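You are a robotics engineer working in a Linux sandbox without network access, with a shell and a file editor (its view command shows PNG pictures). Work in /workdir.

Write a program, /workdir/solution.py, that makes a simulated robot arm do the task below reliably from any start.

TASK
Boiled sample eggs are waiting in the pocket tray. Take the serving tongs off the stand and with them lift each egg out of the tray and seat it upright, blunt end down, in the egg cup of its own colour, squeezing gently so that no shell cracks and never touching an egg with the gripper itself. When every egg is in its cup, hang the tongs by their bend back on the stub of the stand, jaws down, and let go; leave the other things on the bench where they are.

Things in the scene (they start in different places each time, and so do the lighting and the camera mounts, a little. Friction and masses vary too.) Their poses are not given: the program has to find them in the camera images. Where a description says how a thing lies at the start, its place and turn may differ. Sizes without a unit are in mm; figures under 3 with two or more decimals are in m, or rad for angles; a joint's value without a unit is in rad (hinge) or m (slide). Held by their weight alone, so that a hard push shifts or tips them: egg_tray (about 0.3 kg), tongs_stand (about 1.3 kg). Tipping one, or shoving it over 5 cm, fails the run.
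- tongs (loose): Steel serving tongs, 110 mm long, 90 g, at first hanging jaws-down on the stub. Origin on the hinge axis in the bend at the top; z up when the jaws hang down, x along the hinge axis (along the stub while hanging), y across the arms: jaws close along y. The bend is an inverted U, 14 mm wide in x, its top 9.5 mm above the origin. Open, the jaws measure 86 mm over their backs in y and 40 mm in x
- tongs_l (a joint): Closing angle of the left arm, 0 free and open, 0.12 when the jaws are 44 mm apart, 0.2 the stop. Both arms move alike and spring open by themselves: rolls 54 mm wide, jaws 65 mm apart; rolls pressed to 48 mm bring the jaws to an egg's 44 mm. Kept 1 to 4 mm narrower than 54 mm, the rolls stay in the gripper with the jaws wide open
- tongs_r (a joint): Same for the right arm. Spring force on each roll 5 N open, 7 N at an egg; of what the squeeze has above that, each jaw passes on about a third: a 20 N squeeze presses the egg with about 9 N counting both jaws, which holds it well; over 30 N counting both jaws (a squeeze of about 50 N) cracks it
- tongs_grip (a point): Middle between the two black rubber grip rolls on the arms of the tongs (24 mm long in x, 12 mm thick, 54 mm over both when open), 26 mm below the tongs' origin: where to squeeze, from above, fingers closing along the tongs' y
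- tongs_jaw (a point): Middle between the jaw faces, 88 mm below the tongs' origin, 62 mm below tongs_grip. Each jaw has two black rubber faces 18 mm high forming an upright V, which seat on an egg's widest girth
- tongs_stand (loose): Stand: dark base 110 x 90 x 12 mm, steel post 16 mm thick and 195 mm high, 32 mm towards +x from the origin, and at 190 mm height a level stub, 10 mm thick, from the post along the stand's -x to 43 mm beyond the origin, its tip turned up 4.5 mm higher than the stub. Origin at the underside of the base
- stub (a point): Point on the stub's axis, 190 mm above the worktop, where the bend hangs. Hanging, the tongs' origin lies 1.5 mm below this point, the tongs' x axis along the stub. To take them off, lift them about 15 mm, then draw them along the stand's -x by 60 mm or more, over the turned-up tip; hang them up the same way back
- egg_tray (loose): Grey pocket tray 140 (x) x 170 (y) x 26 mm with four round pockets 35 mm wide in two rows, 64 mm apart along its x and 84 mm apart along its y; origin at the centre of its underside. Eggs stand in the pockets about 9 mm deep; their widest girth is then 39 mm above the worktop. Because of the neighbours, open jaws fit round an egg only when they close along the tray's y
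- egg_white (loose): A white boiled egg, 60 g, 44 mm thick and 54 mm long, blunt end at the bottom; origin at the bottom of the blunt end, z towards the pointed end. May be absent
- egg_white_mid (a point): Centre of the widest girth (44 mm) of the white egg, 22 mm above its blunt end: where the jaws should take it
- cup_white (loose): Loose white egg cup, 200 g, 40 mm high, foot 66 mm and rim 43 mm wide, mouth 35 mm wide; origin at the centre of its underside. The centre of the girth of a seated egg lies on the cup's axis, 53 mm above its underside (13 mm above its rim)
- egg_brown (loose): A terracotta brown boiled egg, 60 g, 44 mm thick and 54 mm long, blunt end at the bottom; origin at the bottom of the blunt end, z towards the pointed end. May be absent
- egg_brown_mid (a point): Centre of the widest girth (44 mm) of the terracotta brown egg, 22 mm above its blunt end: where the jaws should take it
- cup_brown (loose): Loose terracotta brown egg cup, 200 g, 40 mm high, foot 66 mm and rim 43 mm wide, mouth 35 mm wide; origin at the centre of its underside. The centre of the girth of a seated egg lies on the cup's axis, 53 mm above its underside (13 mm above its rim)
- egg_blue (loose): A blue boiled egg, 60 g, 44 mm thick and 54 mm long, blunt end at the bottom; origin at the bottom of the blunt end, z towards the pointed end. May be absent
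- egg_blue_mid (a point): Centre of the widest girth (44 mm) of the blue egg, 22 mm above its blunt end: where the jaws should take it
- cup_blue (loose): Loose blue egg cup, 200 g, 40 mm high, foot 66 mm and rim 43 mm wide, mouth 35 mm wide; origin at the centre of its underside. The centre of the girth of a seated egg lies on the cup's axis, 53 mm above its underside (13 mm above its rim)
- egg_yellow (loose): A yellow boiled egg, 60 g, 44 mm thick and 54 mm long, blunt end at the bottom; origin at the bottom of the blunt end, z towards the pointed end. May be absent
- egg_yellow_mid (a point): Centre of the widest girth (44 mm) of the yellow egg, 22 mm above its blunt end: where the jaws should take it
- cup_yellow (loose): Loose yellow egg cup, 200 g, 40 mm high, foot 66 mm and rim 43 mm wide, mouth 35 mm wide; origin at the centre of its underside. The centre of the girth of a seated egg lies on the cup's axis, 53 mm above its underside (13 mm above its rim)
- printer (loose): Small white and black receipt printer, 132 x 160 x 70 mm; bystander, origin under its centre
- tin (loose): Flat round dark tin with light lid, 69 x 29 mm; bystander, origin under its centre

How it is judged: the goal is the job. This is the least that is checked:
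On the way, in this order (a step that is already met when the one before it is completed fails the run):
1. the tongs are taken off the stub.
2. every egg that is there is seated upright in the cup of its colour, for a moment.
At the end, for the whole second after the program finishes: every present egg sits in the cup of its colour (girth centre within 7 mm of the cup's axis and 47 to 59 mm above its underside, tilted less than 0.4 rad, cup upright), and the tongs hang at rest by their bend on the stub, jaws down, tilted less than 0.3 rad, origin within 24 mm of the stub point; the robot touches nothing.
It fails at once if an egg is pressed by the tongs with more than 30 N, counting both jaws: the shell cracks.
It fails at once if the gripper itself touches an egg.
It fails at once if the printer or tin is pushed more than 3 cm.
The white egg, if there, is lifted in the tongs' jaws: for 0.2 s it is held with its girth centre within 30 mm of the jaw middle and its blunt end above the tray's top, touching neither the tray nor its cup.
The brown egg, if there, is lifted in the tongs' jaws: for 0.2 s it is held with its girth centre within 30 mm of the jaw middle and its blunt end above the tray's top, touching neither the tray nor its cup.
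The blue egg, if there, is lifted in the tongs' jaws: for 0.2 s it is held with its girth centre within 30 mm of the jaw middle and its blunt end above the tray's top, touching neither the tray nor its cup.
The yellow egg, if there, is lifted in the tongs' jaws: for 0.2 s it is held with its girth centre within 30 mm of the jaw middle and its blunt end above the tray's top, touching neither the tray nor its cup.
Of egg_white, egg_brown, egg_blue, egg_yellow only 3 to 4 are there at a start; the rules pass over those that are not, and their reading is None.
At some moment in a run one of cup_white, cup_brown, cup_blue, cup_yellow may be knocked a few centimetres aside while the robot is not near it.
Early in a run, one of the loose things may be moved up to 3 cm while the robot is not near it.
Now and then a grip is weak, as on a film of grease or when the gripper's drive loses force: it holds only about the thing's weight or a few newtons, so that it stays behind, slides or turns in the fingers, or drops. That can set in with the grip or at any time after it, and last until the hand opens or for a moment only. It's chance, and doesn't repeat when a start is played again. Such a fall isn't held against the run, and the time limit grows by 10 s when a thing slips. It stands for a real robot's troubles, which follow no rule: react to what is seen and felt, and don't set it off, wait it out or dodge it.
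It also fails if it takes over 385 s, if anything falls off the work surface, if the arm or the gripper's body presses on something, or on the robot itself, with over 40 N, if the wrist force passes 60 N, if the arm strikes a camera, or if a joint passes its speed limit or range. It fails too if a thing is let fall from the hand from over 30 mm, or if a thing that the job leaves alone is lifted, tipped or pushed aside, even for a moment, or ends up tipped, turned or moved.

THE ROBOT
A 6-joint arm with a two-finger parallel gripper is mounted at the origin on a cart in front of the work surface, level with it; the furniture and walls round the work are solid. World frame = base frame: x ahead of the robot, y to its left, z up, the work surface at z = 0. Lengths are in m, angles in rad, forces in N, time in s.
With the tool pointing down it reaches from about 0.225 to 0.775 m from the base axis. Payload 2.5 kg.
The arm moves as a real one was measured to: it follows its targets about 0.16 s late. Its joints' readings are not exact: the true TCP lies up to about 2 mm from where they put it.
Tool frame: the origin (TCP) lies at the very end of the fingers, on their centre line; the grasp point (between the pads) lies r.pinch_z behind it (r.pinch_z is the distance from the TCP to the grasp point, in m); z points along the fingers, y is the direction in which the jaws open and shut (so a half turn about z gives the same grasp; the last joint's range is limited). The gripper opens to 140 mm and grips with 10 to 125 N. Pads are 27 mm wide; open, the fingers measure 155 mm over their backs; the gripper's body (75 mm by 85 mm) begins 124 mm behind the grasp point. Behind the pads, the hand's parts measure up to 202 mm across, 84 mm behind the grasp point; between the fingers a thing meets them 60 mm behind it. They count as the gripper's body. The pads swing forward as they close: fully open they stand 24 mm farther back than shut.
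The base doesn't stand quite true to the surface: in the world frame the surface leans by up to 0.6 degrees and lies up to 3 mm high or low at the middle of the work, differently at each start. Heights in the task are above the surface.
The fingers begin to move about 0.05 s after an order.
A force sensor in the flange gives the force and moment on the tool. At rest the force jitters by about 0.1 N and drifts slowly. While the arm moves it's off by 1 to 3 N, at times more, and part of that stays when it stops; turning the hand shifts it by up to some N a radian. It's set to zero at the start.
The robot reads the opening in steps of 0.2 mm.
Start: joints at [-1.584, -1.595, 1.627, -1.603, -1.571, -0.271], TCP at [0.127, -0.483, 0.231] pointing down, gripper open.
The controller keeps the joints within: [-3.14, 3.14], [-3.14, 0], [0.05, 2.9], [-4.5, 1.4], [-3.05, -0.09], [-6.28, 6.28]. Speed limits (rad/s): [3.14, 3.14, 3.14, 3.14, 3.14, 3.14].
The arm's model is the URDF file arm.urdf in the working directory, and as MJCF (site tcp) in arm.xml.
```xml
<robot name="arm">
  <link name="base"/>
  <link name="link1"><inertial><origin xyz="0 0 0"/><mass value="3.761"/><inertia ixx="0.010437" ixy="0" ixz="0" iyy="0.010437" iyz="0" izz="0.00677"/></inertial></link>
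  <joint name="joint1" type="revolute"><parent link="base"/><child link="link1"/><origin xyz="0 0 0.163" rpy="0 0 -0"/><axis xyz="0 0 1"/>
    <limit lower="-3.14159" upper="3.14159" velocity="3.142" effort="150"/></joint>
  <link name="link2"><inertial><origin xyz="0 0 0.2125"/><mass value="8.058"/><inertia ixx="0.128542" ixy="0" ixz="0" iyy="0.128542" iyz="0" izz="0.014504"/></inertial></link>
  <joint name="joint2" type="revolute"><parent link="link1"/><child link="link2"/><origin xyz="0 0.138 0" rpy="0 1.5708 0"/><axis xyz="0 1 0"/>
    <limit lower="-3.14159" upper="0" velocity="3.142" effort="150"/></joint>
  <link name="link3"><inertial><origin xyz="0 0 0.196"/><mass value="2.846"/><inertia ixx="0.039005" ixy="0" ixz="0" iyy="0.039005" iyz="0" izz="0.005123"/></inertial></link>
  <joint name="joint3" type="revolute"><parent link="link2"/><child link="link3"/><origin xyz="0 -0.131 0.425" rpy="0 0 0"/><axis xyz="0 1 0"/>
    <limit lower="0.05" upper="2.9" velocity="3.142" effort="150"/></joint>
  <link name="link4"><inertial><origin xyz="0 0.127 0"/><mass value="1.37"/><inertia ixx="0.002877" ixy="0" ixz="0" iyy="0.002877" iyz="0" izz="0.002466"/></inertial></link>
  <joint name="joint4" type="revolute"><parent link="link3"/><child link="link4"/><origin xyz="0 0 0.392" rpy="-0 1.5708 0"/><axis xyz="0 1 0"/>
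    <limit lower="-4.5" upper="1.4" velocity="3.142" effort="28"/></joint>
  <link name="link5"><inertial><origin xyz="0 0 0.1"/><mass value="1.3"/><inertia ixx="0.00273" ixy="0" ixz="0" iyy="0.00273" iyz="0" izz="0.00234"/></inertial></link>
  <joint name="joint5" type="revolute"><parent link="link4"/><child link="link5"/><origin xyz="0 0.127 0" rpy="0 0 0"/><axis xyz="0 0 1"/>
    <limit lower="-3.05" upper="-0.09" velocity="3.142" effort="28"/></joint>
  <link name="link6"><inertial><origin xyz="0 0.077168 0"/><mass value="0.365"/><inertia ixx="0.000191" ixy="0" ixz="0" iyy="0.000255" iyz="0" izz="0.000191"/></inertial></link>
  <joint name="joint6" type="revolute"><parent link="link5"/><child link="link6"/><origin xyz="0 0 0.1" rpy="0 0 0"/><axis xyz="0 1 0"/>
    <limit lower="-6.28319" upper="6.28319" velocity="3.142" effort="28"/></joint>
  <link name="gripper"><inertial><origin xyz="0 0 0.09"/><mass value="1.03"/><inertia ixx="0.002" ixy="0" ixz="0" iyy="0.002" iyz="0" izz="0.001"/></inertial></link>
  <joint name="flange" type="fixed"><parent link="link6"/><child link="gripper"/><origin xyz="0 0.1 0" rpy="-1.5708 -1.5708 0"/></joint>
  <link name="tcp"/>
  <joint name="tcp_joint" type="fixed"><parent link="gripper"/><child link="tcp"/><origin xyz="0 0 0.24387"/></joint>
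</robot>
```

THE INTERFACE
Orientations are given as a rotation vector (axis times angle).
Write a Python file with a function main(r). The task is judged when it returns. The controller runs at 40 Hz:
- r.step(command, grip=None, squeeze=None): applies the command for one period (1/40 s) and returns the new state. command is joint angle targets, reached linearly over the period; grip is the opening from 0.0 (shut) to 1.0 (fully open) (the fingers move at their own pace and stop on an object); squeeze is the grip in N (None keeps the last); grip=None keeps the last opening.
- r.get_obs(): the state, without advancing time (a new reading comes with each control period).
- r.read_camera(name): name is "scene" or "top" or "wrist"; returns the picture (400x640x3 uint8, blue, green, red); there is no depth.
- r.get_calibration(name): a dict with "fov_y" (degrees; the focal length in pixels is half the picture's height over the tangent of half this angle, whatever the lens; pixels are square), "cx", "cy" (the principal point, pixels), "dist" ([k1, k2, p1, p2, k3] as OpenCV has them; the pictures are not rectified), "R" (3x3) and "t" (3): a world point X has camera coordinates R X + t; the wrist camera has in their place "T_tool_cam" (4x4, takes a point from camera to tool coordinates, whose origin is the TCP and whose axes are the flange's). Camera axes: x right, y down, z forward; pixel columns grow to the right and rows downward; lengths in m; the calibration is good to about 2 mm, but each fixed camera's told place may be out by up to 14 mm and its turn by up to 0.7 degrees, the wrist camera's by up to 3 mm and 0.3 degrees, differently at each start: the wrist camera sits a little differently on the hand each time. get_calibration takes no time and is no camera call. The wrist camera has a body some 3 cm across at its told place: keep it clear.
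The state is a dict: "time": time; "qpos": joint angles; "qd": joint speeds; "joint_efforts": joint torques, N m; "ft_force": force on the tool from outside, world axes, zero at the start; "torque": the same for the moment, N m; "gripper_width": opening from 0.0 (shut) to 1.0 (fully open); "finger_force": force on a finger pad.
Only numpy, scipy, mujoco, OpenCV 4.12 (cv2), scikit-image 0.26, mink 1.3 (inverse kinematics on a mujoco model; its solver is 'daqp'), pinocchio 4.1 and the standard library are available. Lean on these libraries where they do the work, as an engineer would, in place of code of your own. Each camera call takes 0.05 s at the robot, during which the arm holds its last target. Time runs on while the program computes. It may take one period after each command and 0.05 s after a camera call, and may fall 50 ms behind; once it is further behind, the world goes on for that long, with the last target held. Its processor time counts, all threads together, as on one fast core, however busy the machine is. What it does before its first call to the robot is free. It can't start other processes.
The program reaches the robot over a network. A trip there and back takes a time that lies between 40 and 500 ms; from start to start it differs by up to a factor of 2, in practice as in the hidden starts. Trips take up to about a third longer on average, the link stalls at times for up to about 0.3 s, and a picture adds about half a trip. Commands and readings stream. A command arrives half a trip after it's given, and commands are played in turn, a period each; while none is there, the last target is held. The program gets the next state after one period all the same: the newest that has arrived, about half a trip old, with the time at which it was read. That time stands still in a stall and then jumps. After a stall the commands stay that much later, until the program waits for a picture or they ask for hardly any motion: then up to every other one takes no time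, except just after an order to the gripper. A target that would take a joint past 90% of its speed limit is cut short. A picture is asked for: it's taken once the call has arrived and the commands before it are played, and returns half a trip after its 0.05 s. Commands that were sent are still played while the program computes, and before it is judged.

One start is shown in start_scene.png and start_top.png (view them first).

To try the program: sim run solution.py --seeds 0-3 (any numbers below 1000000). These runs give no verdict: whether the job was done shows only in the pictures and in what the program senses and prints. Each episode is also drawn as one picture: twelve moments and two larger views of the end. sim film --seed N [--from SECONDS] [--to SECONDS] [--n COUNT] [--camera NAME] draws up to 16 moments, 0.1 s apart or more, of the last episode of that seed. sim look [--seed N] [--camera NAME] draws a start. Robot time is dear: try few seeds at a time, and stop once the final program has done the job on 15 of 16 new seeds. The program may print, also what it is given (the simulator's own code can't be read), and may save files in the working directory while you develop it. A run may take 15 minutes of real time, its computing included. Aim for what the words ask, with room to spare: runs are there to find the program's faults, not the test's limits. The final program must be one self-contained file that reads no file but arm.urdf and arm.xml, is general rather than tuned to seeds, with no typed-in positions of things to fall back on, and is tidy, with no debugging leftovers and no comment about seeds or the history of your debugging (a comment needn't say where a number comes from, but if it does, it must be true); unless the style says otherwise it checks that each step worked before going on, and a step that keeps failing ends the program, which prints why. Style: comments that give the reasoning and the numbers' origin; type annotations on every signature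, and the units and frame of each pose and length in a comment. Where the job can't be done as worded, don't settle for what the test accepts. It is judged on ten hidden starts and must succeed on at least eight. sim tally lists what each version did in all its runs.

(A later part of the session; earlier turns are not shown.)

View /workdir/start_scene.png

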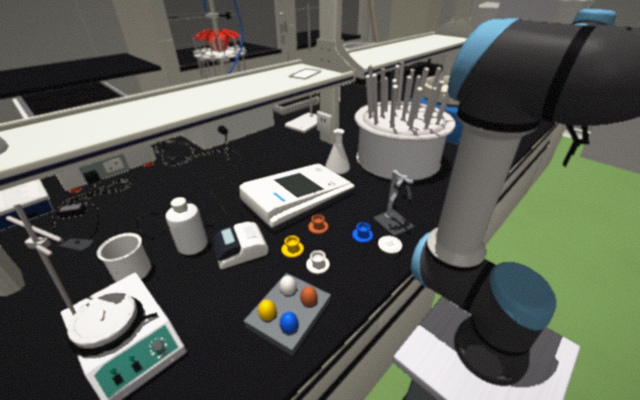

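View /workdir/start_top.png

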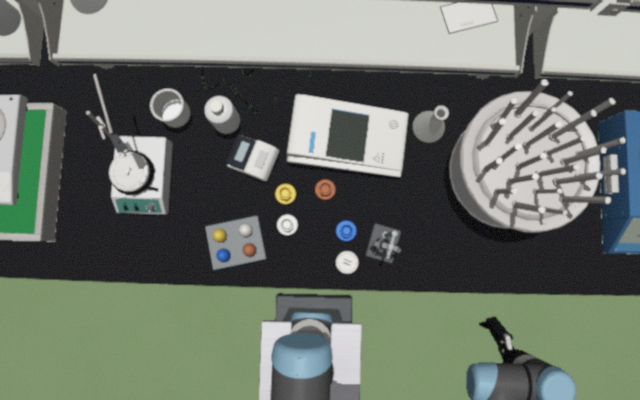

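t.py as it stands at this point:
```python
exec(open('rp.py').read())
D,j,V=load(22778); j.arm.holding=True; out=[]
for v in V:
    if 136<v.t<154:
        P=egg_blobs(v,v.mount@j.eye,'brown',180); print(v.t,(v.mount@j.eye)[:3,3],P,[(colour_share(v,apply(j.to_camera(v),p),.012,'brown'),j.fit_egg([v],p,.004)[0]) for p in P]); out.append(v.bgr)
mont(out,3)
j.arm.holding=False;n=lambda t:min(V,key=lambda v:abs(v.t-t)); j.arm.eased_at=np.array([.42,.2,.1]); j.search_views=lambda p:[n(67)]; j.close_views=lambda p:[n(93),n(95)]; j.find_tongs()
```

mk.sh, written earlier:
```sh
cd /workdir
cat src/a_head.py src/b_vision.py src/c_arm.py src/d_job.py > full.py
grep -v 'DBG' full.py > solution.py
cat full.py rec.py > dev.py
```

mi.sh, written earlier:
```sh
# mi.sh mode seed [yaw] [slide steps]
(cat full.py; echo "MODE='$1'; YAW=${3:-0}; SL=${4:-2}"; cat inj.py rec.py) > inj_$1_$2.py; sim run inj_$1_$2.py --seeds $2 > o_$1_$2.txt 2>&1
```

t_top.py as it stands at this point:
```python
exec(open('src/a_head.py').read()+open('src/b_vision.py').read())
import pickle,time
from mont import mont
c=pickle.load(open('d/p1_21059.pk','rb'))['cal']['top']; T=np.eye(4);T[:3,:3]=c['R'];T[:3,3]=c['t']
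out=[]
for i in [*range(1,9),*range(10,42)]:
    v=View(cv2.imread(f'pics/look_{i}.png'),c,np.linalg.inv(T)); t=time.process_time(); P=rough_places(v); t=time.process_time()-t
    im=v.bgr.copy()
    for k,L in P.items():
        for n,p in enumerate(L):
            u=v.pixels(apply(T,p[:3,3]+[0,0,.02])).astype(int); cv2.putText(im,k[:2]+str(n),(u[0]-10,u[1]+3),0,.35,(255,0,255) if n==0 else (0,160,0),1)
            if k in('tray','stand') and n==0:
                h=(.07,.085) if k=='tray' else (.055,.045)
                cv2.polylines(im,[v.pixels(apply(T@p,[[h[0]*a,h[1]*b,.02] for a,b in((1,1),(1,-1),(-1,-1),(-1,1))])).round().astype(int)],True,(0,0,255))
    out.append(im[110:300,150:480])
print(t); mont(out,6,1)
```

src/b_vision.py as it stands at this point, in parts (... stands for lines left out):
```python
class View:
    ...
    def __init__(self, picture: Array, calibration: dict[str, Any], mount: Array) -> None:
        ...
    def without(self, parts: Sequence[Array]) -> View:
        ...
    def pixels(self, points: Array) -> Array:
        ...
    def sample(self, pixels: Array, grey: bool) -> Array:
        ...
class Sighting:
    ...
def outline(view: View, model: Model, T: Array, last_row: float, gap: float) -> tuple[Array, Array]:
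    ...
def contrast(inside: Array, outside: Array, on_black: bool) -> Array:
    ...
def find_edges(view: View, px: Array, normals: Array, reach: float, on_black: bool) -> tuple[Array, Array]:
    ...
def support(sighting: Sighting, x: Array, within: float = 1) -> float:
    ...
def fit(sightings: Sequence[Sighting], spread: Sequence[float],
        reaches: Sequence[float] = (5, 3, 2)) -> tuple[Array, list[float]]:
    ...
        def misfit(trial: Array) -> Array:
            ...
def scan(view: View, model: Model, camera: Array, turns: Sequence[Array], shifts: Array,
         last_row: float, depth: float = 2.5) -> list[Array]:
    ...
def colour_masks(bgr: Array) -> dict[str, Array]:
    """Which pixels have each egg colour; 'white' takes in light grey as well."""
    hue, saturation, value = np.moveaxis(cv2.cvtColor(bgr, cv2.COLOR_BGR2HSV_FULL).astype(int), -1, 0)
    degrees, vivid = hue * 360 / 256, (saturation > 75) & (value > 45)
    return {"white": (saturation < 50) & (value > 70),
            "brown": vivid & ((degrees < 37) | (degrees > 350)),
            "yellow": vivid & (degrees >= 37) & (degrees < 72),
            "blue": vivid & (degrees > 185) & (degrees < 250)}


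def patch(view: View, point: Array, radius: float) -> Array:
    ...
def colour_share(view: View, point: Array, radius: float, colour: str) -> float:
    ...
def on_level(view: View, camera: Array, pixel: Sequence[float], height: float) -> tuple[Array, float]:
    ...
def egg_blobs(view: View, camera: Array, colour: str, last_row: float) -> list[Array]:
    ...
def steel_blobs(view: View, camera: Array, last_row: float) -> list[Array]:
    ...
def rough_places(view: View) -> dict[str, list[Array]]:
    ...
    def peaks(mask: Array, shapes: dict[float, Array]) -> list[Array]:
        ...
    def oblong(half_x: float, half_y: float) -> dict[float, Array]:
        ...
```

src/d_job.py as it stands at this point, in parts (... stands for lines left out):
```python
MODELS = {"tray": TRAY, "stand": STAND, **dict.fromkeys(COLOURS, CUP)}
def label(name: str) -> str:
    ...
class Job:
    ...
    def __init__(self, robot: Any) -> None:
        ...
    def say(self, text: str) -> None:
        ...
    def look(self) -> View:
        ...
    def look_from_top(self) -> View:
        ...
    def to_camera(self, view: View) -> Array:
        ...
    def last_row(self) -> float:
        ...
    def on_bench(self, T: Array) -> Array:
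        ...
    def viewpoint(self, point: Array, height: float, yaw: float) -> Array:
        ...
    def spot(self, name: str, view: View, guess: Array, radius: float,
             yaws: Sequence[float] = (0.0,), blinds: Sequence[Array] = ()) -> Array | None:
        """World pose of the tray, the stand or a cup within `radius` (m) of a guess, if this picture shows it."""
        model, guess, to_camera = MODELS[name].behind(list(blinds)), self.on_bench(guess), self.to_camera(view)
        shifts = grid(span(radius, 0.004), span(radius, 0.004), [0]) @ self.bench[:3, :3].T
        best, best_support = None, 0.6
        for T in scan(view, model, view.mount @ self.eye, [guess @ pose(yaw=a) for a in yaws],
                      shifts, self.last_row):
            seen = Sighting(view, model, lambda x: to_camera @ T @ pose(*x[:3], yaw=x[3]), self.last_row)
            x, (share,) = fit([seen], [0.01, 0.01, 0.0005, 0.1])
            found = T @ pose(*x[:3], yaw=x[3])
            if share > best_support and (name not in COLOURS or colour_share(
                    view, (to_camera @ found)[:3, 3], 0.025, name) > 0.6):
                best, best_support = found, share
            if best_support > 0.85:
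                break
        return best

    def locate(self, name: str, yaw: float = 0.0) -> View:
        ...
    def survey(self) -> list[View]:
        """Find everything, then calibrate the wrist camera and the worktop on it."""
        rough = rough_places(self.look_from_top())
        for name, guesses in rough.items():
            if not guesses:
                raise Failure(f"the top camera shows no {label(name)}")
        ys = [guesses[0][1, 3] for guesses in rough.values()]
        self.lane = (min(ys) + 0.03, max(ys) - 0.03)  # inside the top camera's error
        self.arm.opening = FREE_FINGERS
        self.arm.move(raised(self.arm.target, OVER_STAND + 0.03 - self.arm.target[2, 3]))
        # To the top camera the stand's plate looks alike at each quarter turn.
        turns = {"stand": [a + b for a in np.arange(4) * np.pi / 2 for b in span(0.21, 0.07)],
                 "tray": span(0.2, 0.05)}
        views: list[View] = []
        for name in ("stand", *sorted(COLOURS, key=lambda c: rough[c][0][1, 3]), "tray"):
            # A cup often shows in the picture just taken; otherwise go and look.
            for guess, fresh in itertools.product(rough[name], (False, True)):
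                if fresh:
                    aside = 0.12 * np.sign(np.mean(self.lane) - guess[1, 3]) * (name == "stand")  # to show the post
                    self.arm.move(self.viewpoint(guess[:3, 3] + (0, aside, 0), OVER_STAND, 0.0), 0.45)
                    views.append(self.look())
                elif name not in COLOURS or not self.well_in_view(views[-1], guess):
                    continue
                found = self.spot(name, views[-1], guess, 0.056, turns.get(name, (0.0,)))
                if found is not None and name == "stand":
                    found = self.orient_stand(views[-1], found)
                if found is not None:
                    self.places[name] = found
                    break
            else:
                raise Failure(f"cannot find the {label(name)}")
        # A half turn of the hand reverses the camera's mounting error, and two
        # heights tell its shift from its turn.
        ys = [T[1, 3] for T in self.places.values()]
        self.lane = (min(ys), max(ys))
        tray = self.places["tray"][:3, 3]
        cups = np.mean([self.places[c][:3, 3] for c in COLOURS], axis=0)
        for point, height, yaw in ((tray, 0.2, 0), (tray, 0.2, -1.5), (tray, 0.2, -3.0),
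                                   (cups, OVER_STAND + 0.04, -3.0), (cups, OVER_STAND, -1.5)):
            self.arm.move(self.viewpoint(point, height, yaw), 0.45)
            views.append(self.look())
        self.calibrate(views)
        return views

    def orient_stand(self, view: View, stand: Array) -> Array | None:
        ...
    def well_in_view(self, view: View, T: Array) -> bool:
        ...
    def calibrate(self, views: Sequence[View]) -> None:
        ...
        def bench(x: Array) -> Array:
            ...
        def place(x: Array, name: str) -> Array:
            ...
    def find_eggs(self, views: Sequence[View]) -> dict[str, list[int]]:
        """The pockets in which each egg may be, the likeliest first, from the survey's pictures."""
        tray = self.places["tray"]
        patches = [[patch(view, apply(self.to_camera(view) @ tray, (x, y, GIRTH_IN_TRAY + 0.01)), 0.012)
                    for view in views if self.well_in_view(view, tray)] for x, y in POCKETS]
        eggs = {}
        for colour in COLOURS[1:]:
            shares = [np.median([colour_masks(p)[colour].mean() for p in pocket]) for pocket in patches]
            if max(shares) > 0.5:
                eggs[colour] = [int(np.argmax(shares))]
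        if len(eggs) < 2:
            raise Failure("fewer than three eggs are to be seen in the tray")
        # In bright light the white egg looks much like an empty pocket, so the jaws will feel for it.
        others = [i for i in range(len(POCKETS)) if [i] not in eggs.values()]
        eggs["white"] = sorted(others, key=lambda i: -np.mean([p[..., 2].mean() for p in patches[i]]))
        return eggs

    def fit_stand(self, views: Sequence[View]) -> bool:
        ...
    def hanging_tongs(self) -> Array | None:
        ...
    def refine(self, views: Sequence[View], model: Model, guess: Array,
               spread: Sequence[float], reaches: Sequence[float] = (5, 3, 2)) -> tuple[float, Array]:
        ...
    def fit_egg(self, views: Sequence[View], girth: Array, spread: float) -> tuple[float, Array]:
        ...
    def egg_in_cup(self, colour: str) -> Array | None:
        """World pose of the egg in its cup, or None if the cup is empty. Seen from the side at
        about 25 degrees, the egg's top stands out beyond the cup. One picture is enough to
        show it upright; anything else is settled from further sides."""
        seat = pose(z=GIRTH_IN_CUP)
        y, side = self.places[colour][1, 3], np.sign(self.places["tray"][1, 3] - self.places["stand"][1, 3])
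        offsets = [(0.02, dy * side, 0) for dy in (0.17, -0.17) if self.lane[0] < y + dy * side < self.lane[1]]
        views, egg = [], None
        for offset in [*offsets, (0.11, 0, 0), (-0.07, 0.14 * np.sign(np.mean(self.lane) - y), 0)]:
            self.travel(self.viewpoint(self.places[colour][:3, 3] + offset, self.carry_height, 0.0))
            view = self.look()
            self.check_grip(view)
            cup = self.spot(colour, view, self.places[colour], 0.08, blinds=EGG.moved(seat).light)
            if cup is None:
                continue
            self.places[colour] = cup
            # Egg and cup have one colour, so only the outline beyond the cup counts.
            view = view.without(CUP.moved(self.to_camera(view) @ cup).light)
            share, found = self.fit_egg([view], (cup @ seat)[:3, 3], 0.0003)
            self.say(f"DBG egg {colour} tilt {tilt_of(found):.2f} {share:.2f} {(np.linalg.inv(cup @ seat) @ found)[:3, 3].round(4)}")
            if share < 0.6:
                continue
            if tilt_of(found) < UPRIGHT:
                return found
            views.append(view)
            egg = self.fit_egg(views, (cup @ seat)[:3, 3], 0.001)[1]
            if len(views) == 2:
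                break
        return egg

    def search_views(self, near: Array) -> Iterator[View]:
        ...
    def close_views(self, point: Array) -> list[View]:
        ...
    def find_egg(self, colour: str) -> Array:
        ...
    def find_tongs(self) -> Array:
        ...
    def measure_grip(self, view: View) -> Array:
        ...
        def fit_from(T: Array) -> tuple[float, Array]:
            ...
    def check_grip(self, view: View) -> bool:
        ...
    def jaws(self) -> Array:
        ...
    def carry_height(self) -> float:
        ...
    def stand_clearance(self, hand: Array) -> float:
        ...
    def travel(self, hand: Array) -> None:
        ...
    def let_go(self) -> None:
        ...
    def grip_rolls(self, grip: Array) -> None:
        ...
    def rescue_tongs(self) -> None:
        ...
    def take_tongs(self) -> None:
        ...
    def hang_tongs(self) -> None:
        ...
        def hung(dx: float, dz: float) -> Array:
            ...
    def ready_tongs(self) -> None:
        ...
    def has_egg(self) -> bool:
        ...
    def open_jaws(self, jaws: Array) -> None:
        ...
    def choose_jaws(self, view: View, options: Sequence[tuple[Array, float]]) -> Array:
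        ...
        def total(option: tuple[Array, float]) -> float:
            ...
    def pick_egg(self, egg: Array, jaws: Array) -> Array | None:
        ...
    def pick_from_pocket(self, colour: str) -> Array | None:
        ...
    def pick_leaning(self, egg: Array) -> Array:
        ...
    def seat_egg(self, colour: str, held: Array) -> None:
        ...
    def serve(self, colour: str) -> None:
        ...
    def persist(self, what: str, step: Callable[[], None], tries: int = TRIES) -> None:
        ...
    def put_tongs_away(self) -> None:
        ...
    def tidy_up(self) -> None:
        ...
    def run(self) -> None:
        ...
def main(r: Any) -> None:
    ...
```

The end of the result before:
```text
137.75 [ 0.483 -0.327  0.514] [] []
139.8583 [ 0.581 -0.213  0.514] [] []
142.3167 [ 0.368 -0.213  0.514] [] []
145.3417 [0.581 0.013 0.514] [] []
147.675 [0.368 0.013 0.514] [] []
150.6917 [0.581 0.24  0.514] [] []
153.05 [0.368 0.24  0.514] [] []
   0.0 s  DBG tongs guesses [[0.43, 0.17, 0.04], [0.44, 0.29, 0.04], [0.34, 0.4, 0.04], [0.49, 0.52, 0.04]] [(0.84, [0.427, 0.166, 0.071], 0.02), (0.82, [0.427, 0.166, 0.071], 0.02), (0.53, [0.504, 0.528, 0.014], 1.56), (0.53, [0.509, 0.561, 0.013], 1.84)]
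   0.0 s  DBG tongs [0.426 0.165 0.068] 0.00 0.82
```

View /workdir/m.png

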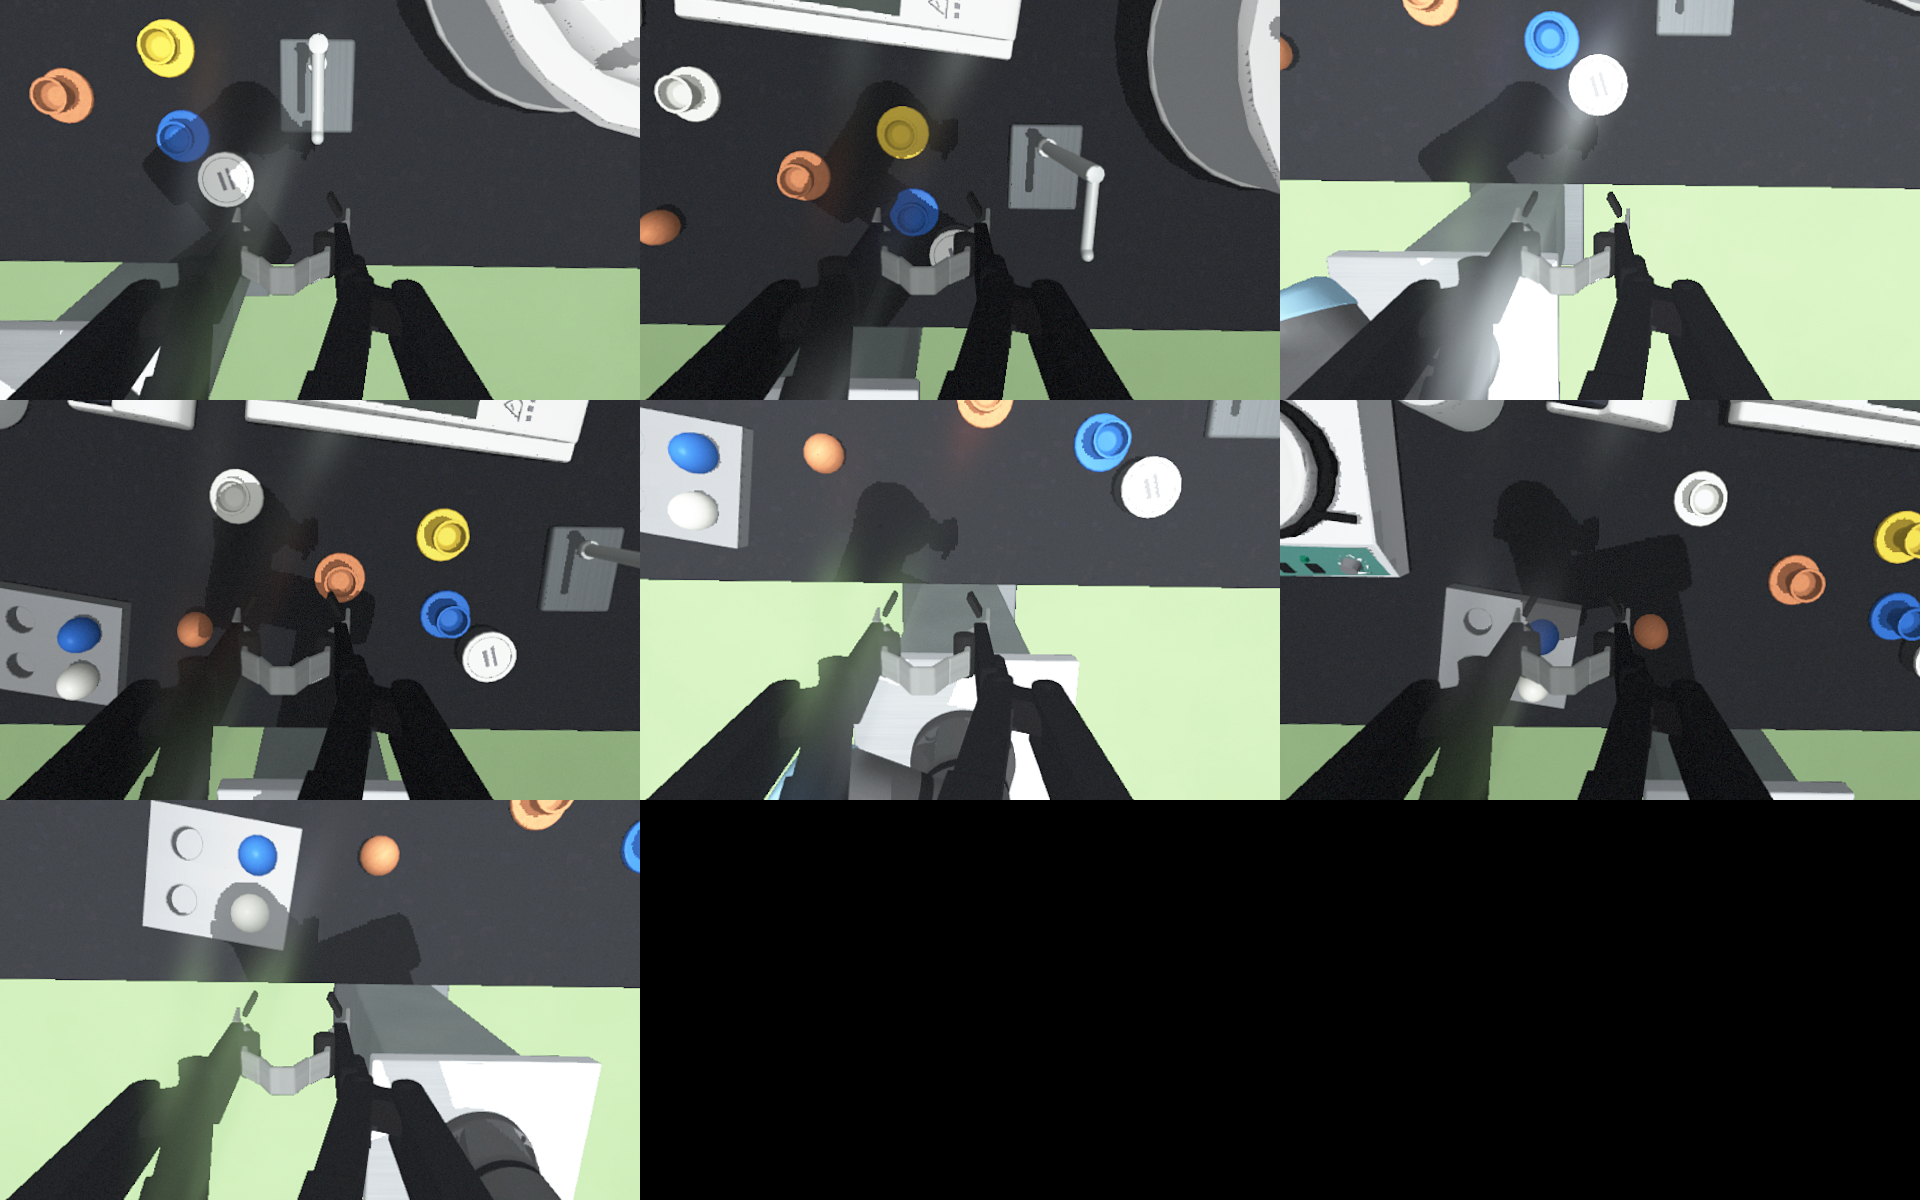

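```bash
cd /workdir; cat > t.py <<'E'
exec(open('rp.py').read())
import os
keys=[f.split('_')[-1][:-3] for f in sorted(glob.glob('d/r_*'),key=os.path.getmtime)]
H={c:[] for c in COLOURS}; W={c:[] for c in COLOURS}
for k in keys:
    D,j,V=load(k)
    for c in COLOURS:
        for v in V:
            Tc=j.to_camera(v)@j.places[c]; u=v.pixels(Tc[:3,3])
            if 50<u[0]<590 and 40<u[1]<140 and support(Sighting(v,CUP,lambda x:Tc,180),[],2)>.8:
                p=patch(v,Tc[:3,3],.025); h=cv2.cvtColor(p,cv2.COLOR_BGR2HSV_FULL)[:,0]*[360/256,1,1]; H[c].append(np.percentile(h,[20,80],axis=0)); W[c].append(colour_masks(p)[c].mean())
for c in COLOURS: h=np.array(H[c]); print(c,len(h),'lo',h[:,0].min(0),'hi',h[:,1].max(0),np.sort(W[c])[:6])
D,j,V=load(22778); v=min(V,key=lambda v:abs(v.t-153.05)); print(cv2.cvtColor(v.bgr,cv2.COLOR_BGR2HSV_FULL)[55,362:400:3]*[360/256,1,1], v.bgr[55,362:400:3])
m=colour_masks(v.bgr)['brown']; print(m[35:75,360:400].sum(), cv2.distanceTransform(m.astype(np.uint8),cv2.DIST_L2,5)[35:75,360:400].max())
E
python t.py
```

```text
white 169 lo [ 0.  0. 95.] hi [209.531  31.    255.   ] [0.875 0.875 0.878 0.884 0.886 0.893]
brown 141 lo [15.469 74.    63.   ] hi [ 52.031 181.    255.   ] [0.48  0.515 0.517 0.52  0.535 0.541]
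blue 129 lo [185.625  88.     77.   ] hi [223.594 221.    255.   ] [0.81  0.939 0.945 0.977 0.978 0.978]
yellow 119 lo [ 46.406  75.    114.   ] hi [ 61.875 209.    255.   ] [0.796 0.99  0.991 0.992 0.995 0.999]
[[ 19.688 162.    151.   ]
 [ 19.688 163.    195.   ]
 [ 21.094 160.    229.   ]
 [ 23.906 155.    239.   ]
 [ 25.312 146.    249.   ]
 [ 30.938 135.    253.   ]
 [ 35.156 122.    254.   ]
 [ 40.781 111.    255.   ]
 [ 39.375 117.    255.   ]
 [ 33.75  122.    254.   ]
 [ 30.938 134.    253.   ]
 [ 26.719 145.    249.   ]
 [ 19.688 159.    196.   ]] [[ 55  86 151]
 [ 70 111 195]
 [ 85 136 229]
 [ 94 151 239]
 [106 167 249]
 [119 187 253]
 [132 203 254]
 [144 219 255]
 [138 215 255]
 [132 201 254]
 [120 188 253]
 [107 170 249]
 [ 74 114 196]]
1234 10.984499
```

```bash
cd /workdir; python - <<'E'
def cut(s,a,b,new):
    i=s.index(a); j=s.index(b,i); return s[:i]+new+s[j:]
def rep(s,a,b):
    assert a in s,a
    return s.replace(a,b)
v=open('src/b_vision.py').read()
v=cut(v,"    degrees, vivid =","def patch",'''    degrees, vivid = hue * 360 / 256, (saturation > 55) & (value > 45)
    warm = vivid & ((degrees < 72) | (degrees > 350))
    # When its red clips, brown drifts to a yellow hue; but its green stays about
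    # 1.5 times its blue, where yellow's is over twice its blue until it clips too.
    blue, green, red = np.moveaxis(bgr.astype(int), -1, 0)
    brown = (degrees < 41) | (degrees > 350) | ((red >= 250) & (green < 250) & (green < 1.75 * blue))
    return {"white": (saturation < 50) & (value > 70), "brown": warm & brown, "yellow": warm & ~brown,
            "blue": vivid & (degrees > 170) & (degrees < 250) & (saturation > 75)}


''')
open('src/b_vision.py','w').write(v)
s=open('src/d_job.py').read()
s=rep(s,"0.025, name) > 0.6):","0.025, name) > 0.5):")
s=rep(s,"            if share < 0.6:\n                continue\n            if tilt_of(found)","            if share < 0.5:\n                continue\n            if tilt_of(found)")
s=cut(s,"        views: list[View] = []\n","        # A half turn of the hand",'''        views: list[View] = []
        for name in ("stand", *sorted(COLOURS, key=lambda c: rough[c][0][1, 3]), "tray"):
            # How far (m) to the side of a guess the camera goes. A cup often shows in the
            # last picture already (None); the stand's post shows best from the side.
            asides = {"stand": (0.12, 0.0), "tray": (0.0, 0.08)}.get(name, (None, 0.0, 0.08))
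            for guess, aside in itertools.product(rough[name], asides):
                if aside is not None:
                    inwards = (0, aside * np.sign(np.mean(self.lane) - guess[1, 3]), 0)
                    self.arm.move(self.viewpoint(guess[:3, 3] + inwards, OVER_STAND, 0.0), 0.45)
                    views.append(self.look())
                elif not self.well_in_view(views[-1], guess):
                    continue
                found = self.spot(name, views[-1], guess, 0.056, turns.get(name, (0.0,)))
                if found is not None and name == "stand":
                    found = self.orient_stand(views[-1], found)
                if found is not None:
                    self.places[name] = found
                    break
            else:
                raise Failure(f"cannot find the {label(name)}")
''')
s=rep(s,'''        for colour in COLOURS[1:]:
            shares = [np.median([colour_masks(p)[colour].mean() for p in pocket]) for pocket in patches]
            if max(shares) > 0.5:
                eggs[colour] = [int(np.argmax(shares))]
''','''        for colour in COLOURS[1:]:
            shares = [np.mean([colour_masks(p)[colour].mean() for p in pocket]) for pocket in patches]
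            self.say(f"DBG shares {colour} {np.round(shares, 2)}")
            if max(shares) > 0.5:
                eggs[colour] = [int(np.argmax(shares))]
''')
open('src/d_job.py','w').write(s)
E
sh mk.sh; python t.py | head -4; python t_top.py; cat > t2.py <<'E'
exec(open('rp.py').read())
import os
for f in sorted(glob.glob('d/r_*'),key=os.path.getmtime):
    D,j,V=load(f.split('_')[-1][:-3]); n=next(i for i,v in enumerate(V) if i>3 and abs(yaw_of(v.mount)+1.55)<.1 and v.mount[2,3]>.27); L=[]; j.say=L.append
    e=j.find_eggs(V[:n+1]); print(e,[l[11:] for l in L])
E
python t2.py
```

View /workdir/m.png

```text
white 169 lo [ 0.  0. 95.] hi [209.531  31.    255.   ] [0.875 0.875 0.878 0.884 0.886 0.893]
brown 141 lo [15.469 74.    63.   ] hi [ 52.031 181.    255.   ] [0.986 0.99  0.995 0.998 0.998 0.998]
blue 129 lo [185.625  88.     77.   ] hi [223.594 221.    255.   ] [0.824 0.97  0.972 0.988 0.996 0.999]
yellow 119 lo [ 46.406  75.    114.   ] hi [ 61.875 209.    255.   ] [0.993 0.999 0.999 1.    1.    1.   ]
0.6361425340000011
{'blue': [1], 'yellow': [3], 'white': [0, 2]} ['brown [0. 0. 0. 0.]', 'blue [0. 1. 0. 0.]', 'yellow [0. 0. 0. 1.]']
{'brown': [0], 'blue': [2], 'yellow': [3], 'white': [1]} ['brown [1. 0. 0. 0.]', 'blue [0. 0. 1. 0.]', 'yellow [0. 0. 0. 1.]']
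{'blue': [3], 'yellow': [1], 'white': [2, 0]} ['brown [0. 0. 0. 0.]', 'blue [0. 0. 0. 1.]', 'yellow [0. 1. 0. 0.]']
{'brown': [1], 'blue': [0], 'white': [3, 2]} ['brown [0. 1. 0. 0.]', 'blue [1. 0. 0. 0.]', 'yellow [0. 0. 0. 0.]']
{'brown': [2], 'blue': [3], 'yellow': [0], 'white': [1]} ['brown [0. 0. 1. 0.]', 'blue [0. 0. 0. 1.]', 'yellow [1. 0. 0. 0.]']
{'blue': [3], 'yellow': [1], 'white': [0, 2]} ['brown [0. 0. 0. 0.]', 'blue [0. 0. 0. 1.]', 'yellow [0. 1. 0. 0.]']
{'brown': [3], 'blue': [2], 'white': [1, 0]} ['brown [0. 0. 0. 1.]', 'blue [0. 0. 1. 0.]', 'yellow [0. 0. 0. 0.]']
{'brown': [0], 'blue': [2], 'yellow': [3], 'white': [1]} ['brown [1. 0. 0. 0.]', 'blue [0. 0. 1. 0.]', 'yellow [0. 0. 0. 1.]']
{'brown': [0], 'blue': [3], 'yellow': [1], 'white': [2]} ['brown [1. 0. 0. 0.]', 'blue [0. 0. 0. 1.]', 'yellow [0. 1. 0. 0.]']
{'blue': [3], 'yellow': [1], 'white': [2, 0]} ['brown [0. 0. 0. 0.]', 'blue [0. 0. 0. 1.]', 'yellow [0. 1. 0. 0.]']
{'brown': [1], 'blue': [2], 'yellow': [0], 'white': [3]} ['brown [0. 1. 0. 0.]', 'blue [0. 0. 1. 0.]', 'yellow [1. 0. 0. 0.]']
{'brown': [0], 'blue': [1], 'yellow': [2], 'white': [3]} ['brown [1. 0. 0. 0.]', 'blue [0. 1. 0. 0.]', 'yellow [0. 0. 1. 0.]']
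{'blue': [0], 'yellow': [1], 'white': [2, 3]} ['brown [0. 0. 0. 0.]', 'blue [1. 0. 0. 0.]', 'yellow [0. 1. 0. 0.]']
{'brown': [3], 'blue': [2], 'white': [1, 0]} ['brown [0. 0. 0. 1.]', 'blue [0. 0. 1. 0.]', 'yellow [0. 0. 0. 0.]']
{'brown': [1], 'blue': [0], 'yellow': [3], 'white': [2]} ['brown [0. 1. 0. 0.]', 'blue [1. 0. 0. 0.]', 'yellow [0. 0. 0. 1.]']
{'blue': [1], 'yellow': [3], 'white': [2, 0]} ['brown [0. 0. 0. 0.]', 'blue [0. 1. 0. 0.]', 'yellow [0. 0. 0. 1.]']
{'brown': [0], 'blue': [1], 'yellow': [2], 'white': [3]} ['brown [1. 0. 0. 0.]', 'blue [0. 1. 0. 0.]', 'yellow [0. 0. 1. 0.]']
{'brown': [3], 'blue': [2], 'yellow': [1], 'white': [0]} ['brown [0. 0. 0. 1.]', 'blue [0. 0. 1. 0.]', 'yellow [0. 1. 0. 0.]']
{'brown': [0], 'blue': [3], 'yellow': [1], 'white': [2]} ['brown [1. 0. 0. 0.]', 'blue [0. 0. 0. 1.]', 'yellow [0. 1. 0. 0.]']
{'brown': [3], 'blue': [2], 'white': [0, 1]} ['brown [0. 0. 0. 1.]', 'blue [0. 0. 1. 0.]', 'yellow [0. 0. 0. 0.]']
{'brown': [3], 'blue': [1], 'yellow': [0], 'white': [2]} ['brown [0. 0. 0. 1.]', 'blue [0. 1. 0. 0.]', 'yellow [1. 0. 0. 0.]']
```

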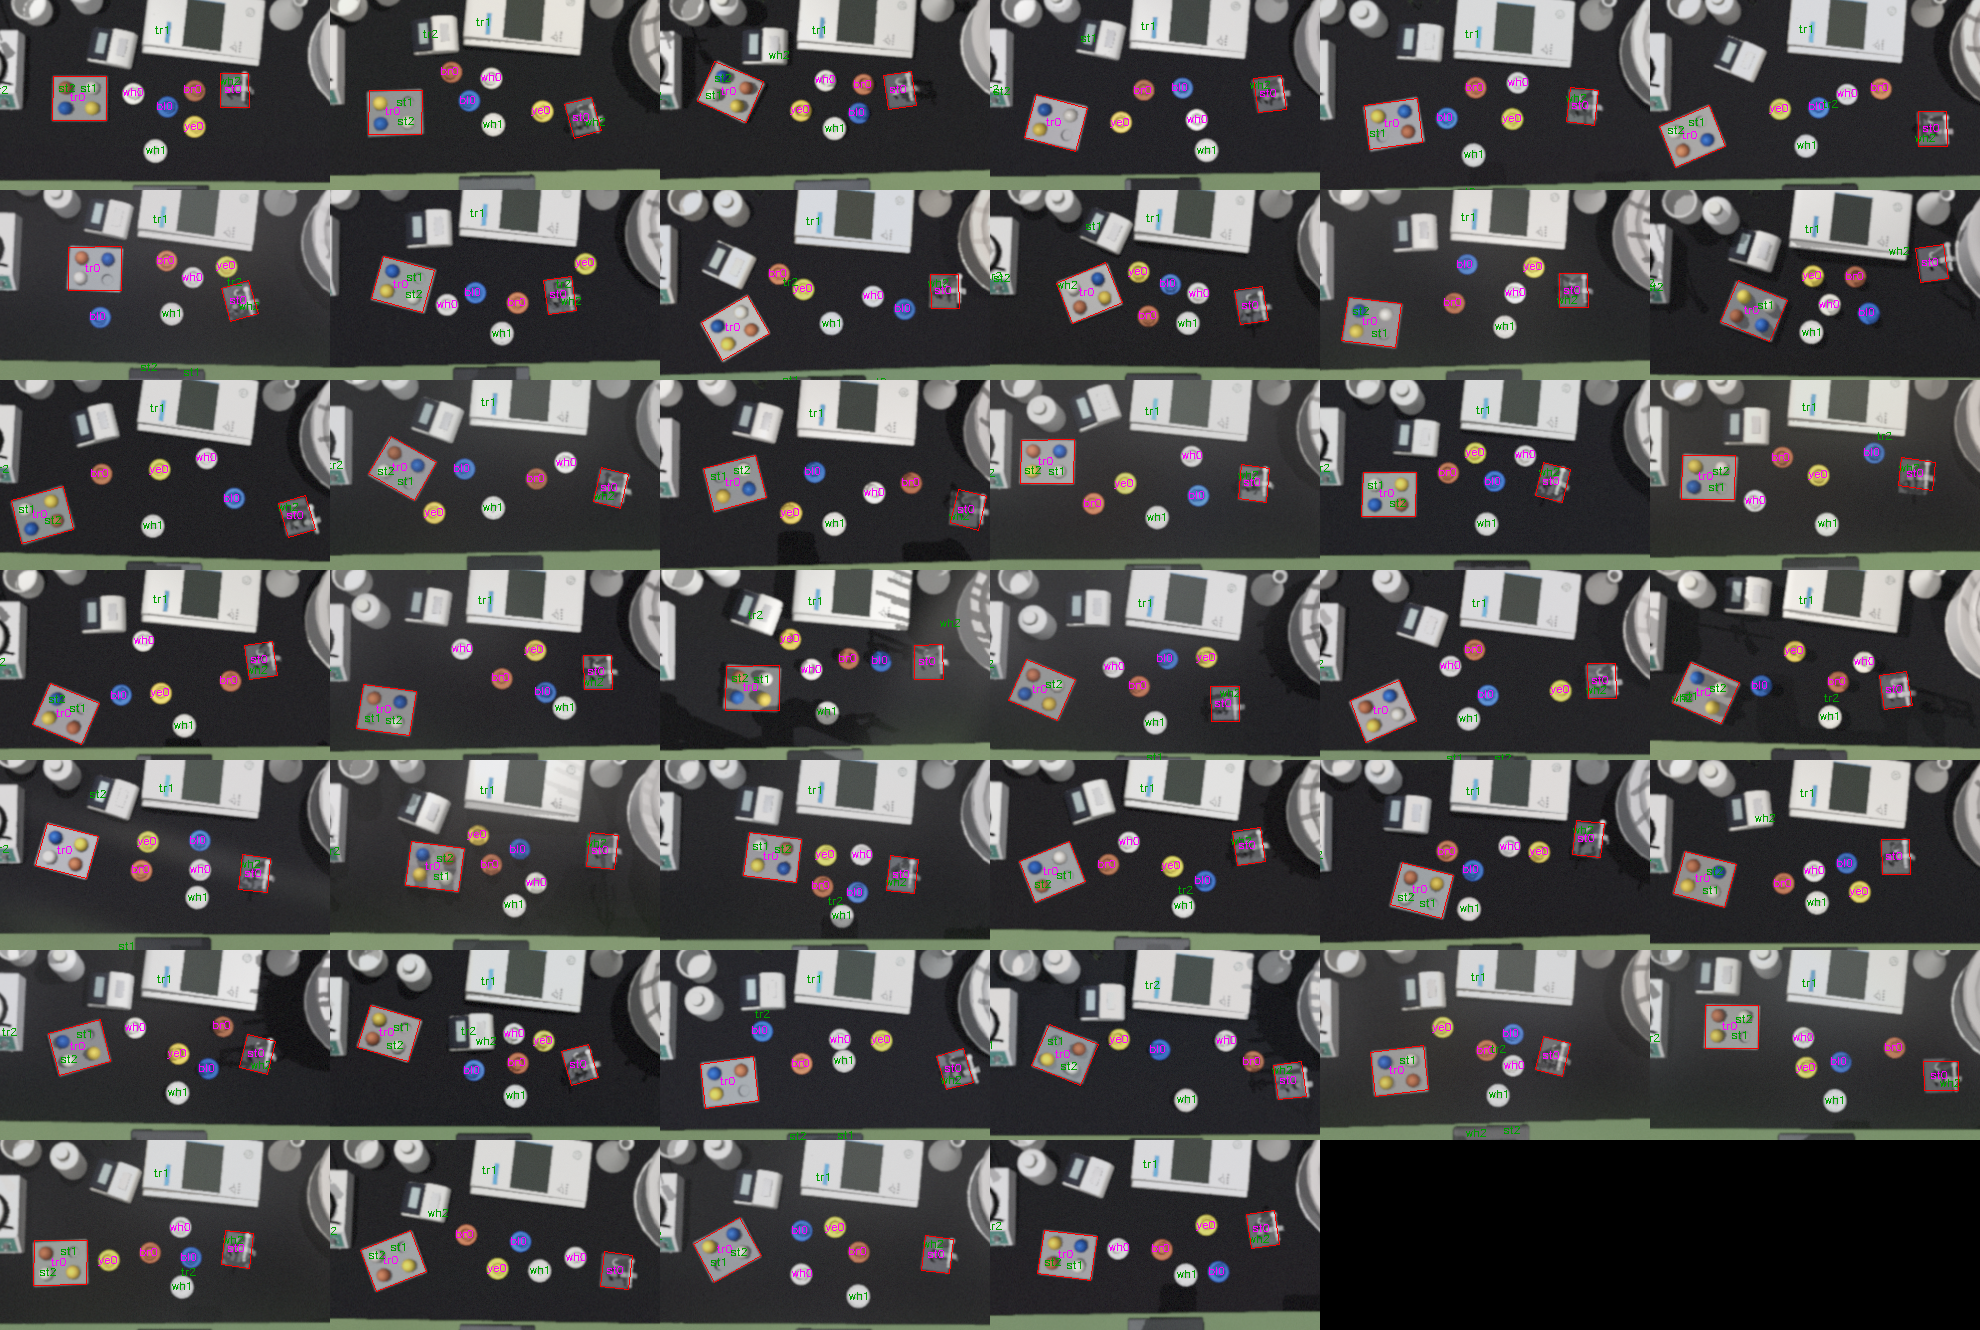

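```bash
cd /workdir; python - <<'E'
s=open('src/d_job.py').read()
a='''        patches = [[patch(view, apply(self.to_camera(view) @ tray, (x, y, GIRTH_IN_TRAY + 0.01)), 0.012)
                    for view in views if self.well_in_view(view, tray)] for x, y in POCKETS]
'''
assert a in s
s=s.replace(a,'''        # The tray may have been moved during the survey: use the pictures that show it at this pose.
        views = [view for view in views if self.well_in_view(view, tray)
                 and self.refine([view], TRAY, tray, [0.001] * 6, (2,))[0] > 0.6]
        if not views:
            raise Failure("no picture shows the tray where it was measured")
        patches = [[patch(view, apply(self.to_camera(view) @ tray, (x, y, GIRTH_IN_TRAY + 0.01)), 0.012)
                    for view in views] for x, y in POCKETS]
''')
open('src/d_job.py','w').write(s)
E
sh mk.sh; python t2.py | cut -c1-70 | head -21 | md5sum;  sh mi.sh lay 18 0.3 & sh mi.sh both 19 & sh mi.sh slide 22 0 2 & sh mi.sh tongs 23 & wait; for f in o_lay_18 o_both_19 o_slide_22 o_tongs_23; do grep -v "DBG grip.*0\.[6789]. n=1\|DBG foot 1\|calib\|DBG closed 46\|DBG stand\|DBG hanging\|DBG egg.* 0.0. \|shares" $f.txt; done
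```

```text
28d430ea88bdf1f3e71bd64aaa99de77  -
seed 18: ran (202.04 s, 2.92 s of it while the program computed)
  peaks (forces smoothed over 0.04 s; joint_speed as a share of its limit): {'wrist_N': 5.81, 'joint_speed': 0.69}
  printed:
       5.2 s  DBG orient [0.87 0.26]
     1.   1.   0.99 1.   0.74 0.09 1.   1.   0.99 1.   0.98]
      47.4 s  tongs taken
    INJECT lay [ 0.54 -0.06]
      73.7 s  serving the brown egg: injected
      82.7 s  DBG loose egg [ 0.557 -0.056  0.024] [-0.05  0.    1.  ] 1.00
      95.7 s  the brown cup has moved 49 mm
     104.6 s  DBG seat yaw -0.26 touch -0.2
     110.0 s  the brown egg sits in its cup, tilted 0.03 rad
     131.6 s  DBG seat yaw -0.00 touch 1.6
     137.1 s  the blue egg sits in its cup, tilted 0.04 rad
     157.1 s  DBG seat yaw -0.00 touch 1.1
     162.8 s  the yellow egg sits in its cup, tilted 0.04 rad
     171.5 s  DBG closed 44.8 7.9
     173.6 s  there is no white egg
     177.5 s  the brown egg sits in its cup, tilted 0.03 rad
     181.4 s  the blue egg sits in its cup, tilted 0.03 rad
     193.8 s  DBG hang touch 0.3
     196.3 s  tongs let go on the stub
     200.4 s  done: the eggs are in their cups and the tongs hang on the stub
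    saved 21059_23386
seed 18 drawn, picture: /workdir/pics/film_28_18.png
1 run
seed 19: ran (237.64 s, 9.47 s of it while the program computed)
  peaks (forces smoothed over 0.04 s; joint_speed as a share of its limit): {'wrist_N': 5.7, 'joint_speed': 0.7}
  printed:
       4.7 s  DBG orient [0.98 0.26]
     0.98 1.  ]
      40.9 s  tongs taken
    INJECT both 57.5 [0.424 0.193 0.176]
      58.2 s  serving the brown egg: the tongs left the fingers
      70.0 s  DBG tongs guesses [[0.43, 0.17, 0.04], [0.44, 0.29, 0.04], [0.34, 0.4, 0.04], [0.49, 0.52, 0.04]] [(0.87, [0.427, 0.165, 0.069], 0.0), (0.86, [0.427, 0.166, 0.07], 0.01), (0.53, [0.511, 0.561, 0.014], 1.86)]
      80.8 s  DBG tongs [0.427 0.165 0.068] 0.00 0.83
     100.0 s  dropped tongs picked up
     112.0 s  DBG hang touch 0.4
     114.3 s  tongs let go on the stub
     130.1 s  tongs taken
     140.1 s  DBG loose egg [0.413 0.174 0.021] [-0.01  0.02  1.  ] 1.00
     158.6 s  DBG seat yaw -0.00 touch 1.9
     163.8 s  the brown egg sits in its cup, tilted 0.08 rad
     184.3 s  DBG seat yaw 0.26 touch 3.7
     189.8 s  the blue egg sits in its cup, tilted 0.08 rad
     209.5 s  DBG seat yaw -0.00 touch 2.7
     214.8 s  the white egg sits in its cup, tilted 0.09 rad
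     217.2 s  the brown egg sits in its cup, tilted 0.07 rad
     219.3 s  the blue egg sits in its cup, tilted 0.08 rad
     229.7 s  DBG hang touch 0.2
     232.3 s  tongs let go on the stub
     236.1 s  done: the eggs are in their cups and the tongs hang on the stub
    saved 21059_23436
seed 19 drawn, picture: /workdir/pics/film_27_19.png
1 run
seed 22: ran (227.44 s, 1.67 s of it while the program computed)
  peaks (forces smoothed over 0.04 s; joint_speed as a share of its limit): {'wrist_N': 5.61, 'joint_speed': 0.63}
  printed:
       4.7 s  DBG orient [0.79 0.28]
      46.0 s  tongs taken
      72.8 s  DBG seat yaw -0.00 touch 1.8
    INJECT slide 75.8 [0.59  0.047 0.161]
      78.6 s  the tongs have slipped by 5 mm
      78.6 s  DBG egg brown tilt 0.13 1.00 [ 0.      0.0001 -0.0001]
      78.6 s  the brown egg sits in its cup, tilted 0.13 rad
      91.5 s  DBG hang touch 0.6
      94.2 s  tongs let go on the stub
     112.3 s  tongs taken
     138.7 s  DBG seat yaw -0.00 touch 2.0
     144.2 s  the blue egg sits in its cup, tilted 0.07 rad
     167.0 s  DBG seat yaw -0.00 touch 2.3
     172.8 s  the yellow egg sits in its cup, tilted 0.05 rad
     194.7 s  DBG seat yaw -0.00 touch 1.3
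     200.2 s  the white egg sits in its cup, tilted 0.08 rad
     202.4 s  DBG egg brown tilt 0.12 1.00 [ 0.      0.0001 -0.0001]
     202.4 s  the brown egg sits in its cup, tilted 0.12 rad
     204.8 s  the blue egg sits in its cup, tilted 0.07 rad
     207.6 s  the yellow egg sits in its cup, tilted 0.05 rad
     218.5 s  DBG hang touch 0.4
     221.0 s  tongs let go on the stub
     225.6 s  done: the eggs are in their cups and the tongs hang on the stub
    saved 21059_23467
seed 22 drawn, picture: /workdir/pics/film_29_22.png
1 run
seed 23: ran (296.66 s, 12.58 s of it while the program computed)
  peaks (forces smoothed over 0.04 s; joint_speed as a share of its limit): {'wrist_N': 19.55, 'joint_speed': 0.74}
  printed:
       4.5 s  DBG orient [0.89 0.21]
     1.   0.99 1.   1.   0.99 1.  ]
      41.5 s  tongs taken
      65.0 s  DBG seat yaw -0.00 touch 1.5
    INJECT tongs 67.6 [0.442 0.159 0.16 ]
      68.4 s  serving the blue egg: the tongs left the fingers
      81.2 s  DBG egg blue tilt 0.67 0.70 [-0.0001  0.0001  0.    ]
      89.7 s  DBG tongs guesses [[0.44, 0.16, 0.04], [0.34, 0.31, 0.04], [0.42, -0.21, 0.04]] [(0.81, [0.441, 0.158, 0.081], 0.01), (0.81, [0.441, 0.158, 0.081], 0.01)]
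      99.8 s  DBG tongs [0.441 0.158 0.076] 0.01 0.82
     119.1 s  dropped tongs picked up
     132.2 s  DBG hang touch 4.9
     134.6 s  tongs let go on the stub
     147.2 s  the tongs have slipped by 5 mm
     150.1 s  taking the tongs: the tongs slid in the fingers as they were lifted
     165.8 s  tongs taken
     177.7 s  DBG closed 44.8 7.9
     179.8 s  serving the blue egg: the jaws missed the egg
     197.9 s  DBG loose egg [ 0.414 -0.248  0.02 ] [ 0.95 -0.03  0.32] 0.48
     204.9 s  DBG grip w=52.2 [ 1.7 -1.2 19.7] pitch 0.236 0.40 n=1
     204.9 s  the tongs do not show clearly; going by their last pose
     211.3 s  DBG closed 45.2 16.9
     214.2 s  serving the blue egg: the jaws missed the egg
     221.1 s  DBG grip w=52.0 [-11.3  -0.1   6.1] pitch 0.244 0.33 n=1
     221.1 s  the tongs do not show clearly; going by their last pose
     224.5 s  DBG grip w=52.0 [-12.6  -0.    4.6] pitch 0.231 0.33 n=1
     224.5 s  the tongs do not show clearly; going by their last pose
     227.2 s  DBG grip w=52.0 [-9.9  1.2 -0.7] pitch 0.808 0.24 n=1
     227.2 s  the tongs do not show clearly; going by their last pose
     230.2 s  DBG grip w=52.0 [15.2  0.8 17.9] pitch 0.346 0.30 n=1
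     230.2 s  the tongs do not show clearly; going by their last pose
     238.7 s  DBG loose egg [ 0.41  -0.242  0.018] [-0.71  0.64  0.3 ] 0.52
     244.8 s  DBG grip w=52.0 [-8.3  0.7 -1.9] pitch 0.744 0.24 n=1
     244.8 s  the tongs do not show clearly; going by their last pose
     250.1 s  DBG closed 45.2 16.4
     252.2 s  serving the blue egg: the jaws missed the egg
     257.3 s  DBG grip w=52.0 [-0.2 -0.6 18.7] pitch 0.112 0.25 n=1
     257.3 s  the tongs do not show clearly; going by their last pose
     260.9 s  DBG grip w=52.0 [-13.5  -0.2   1.3] pitch 0.208 0.31 n=1
     260.9 s  the tongs do not show clearly; going by their last pose
     263.5 s  DBG grip w=52.0 [-10.3   1.4   5.5] pitch 1.041 0.29 n=1
     263.5 s  the tongs do not show clearly; going by their last pose
     266.4 s  DBG grip w=52.0 [-3.2 -0.2 18. ] pitch 0.109 0.29 n=1
     266.4 s  the tongs do not show clearly; going by their last pose
     273.4 s  DBG loose egg [ 0.353 -0.283  0.026] [-0.1  -0.06  0.99] 1.00
     279.1 s  DBG grip w=52.0 [-1.7 -0.7 18. ] pitch 0.084 0.19 n=1
     279.1 s  the tongs do not show clearly; going by their last pose
     283.9 s  DBG closed 45.2 16.1
     286.1 s  serving the blue egg: the jaws missed the egg
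     286.1 s  stopped: serving the blue egg failed 5 times
     289.7 s  DBG grip w=52.0 [-5.2  1.8 -2.1] pitch 0.594 0.31 n=1
     289.7 s  the tongs do not show clearly; going by their last pose
     295.1 s  the tongs could not be hung up either: the tongs caught on the stub
    saved 21059_23595
seed 23 drawn, picture: /workdir/pics/film_30_23.png
1 run
```

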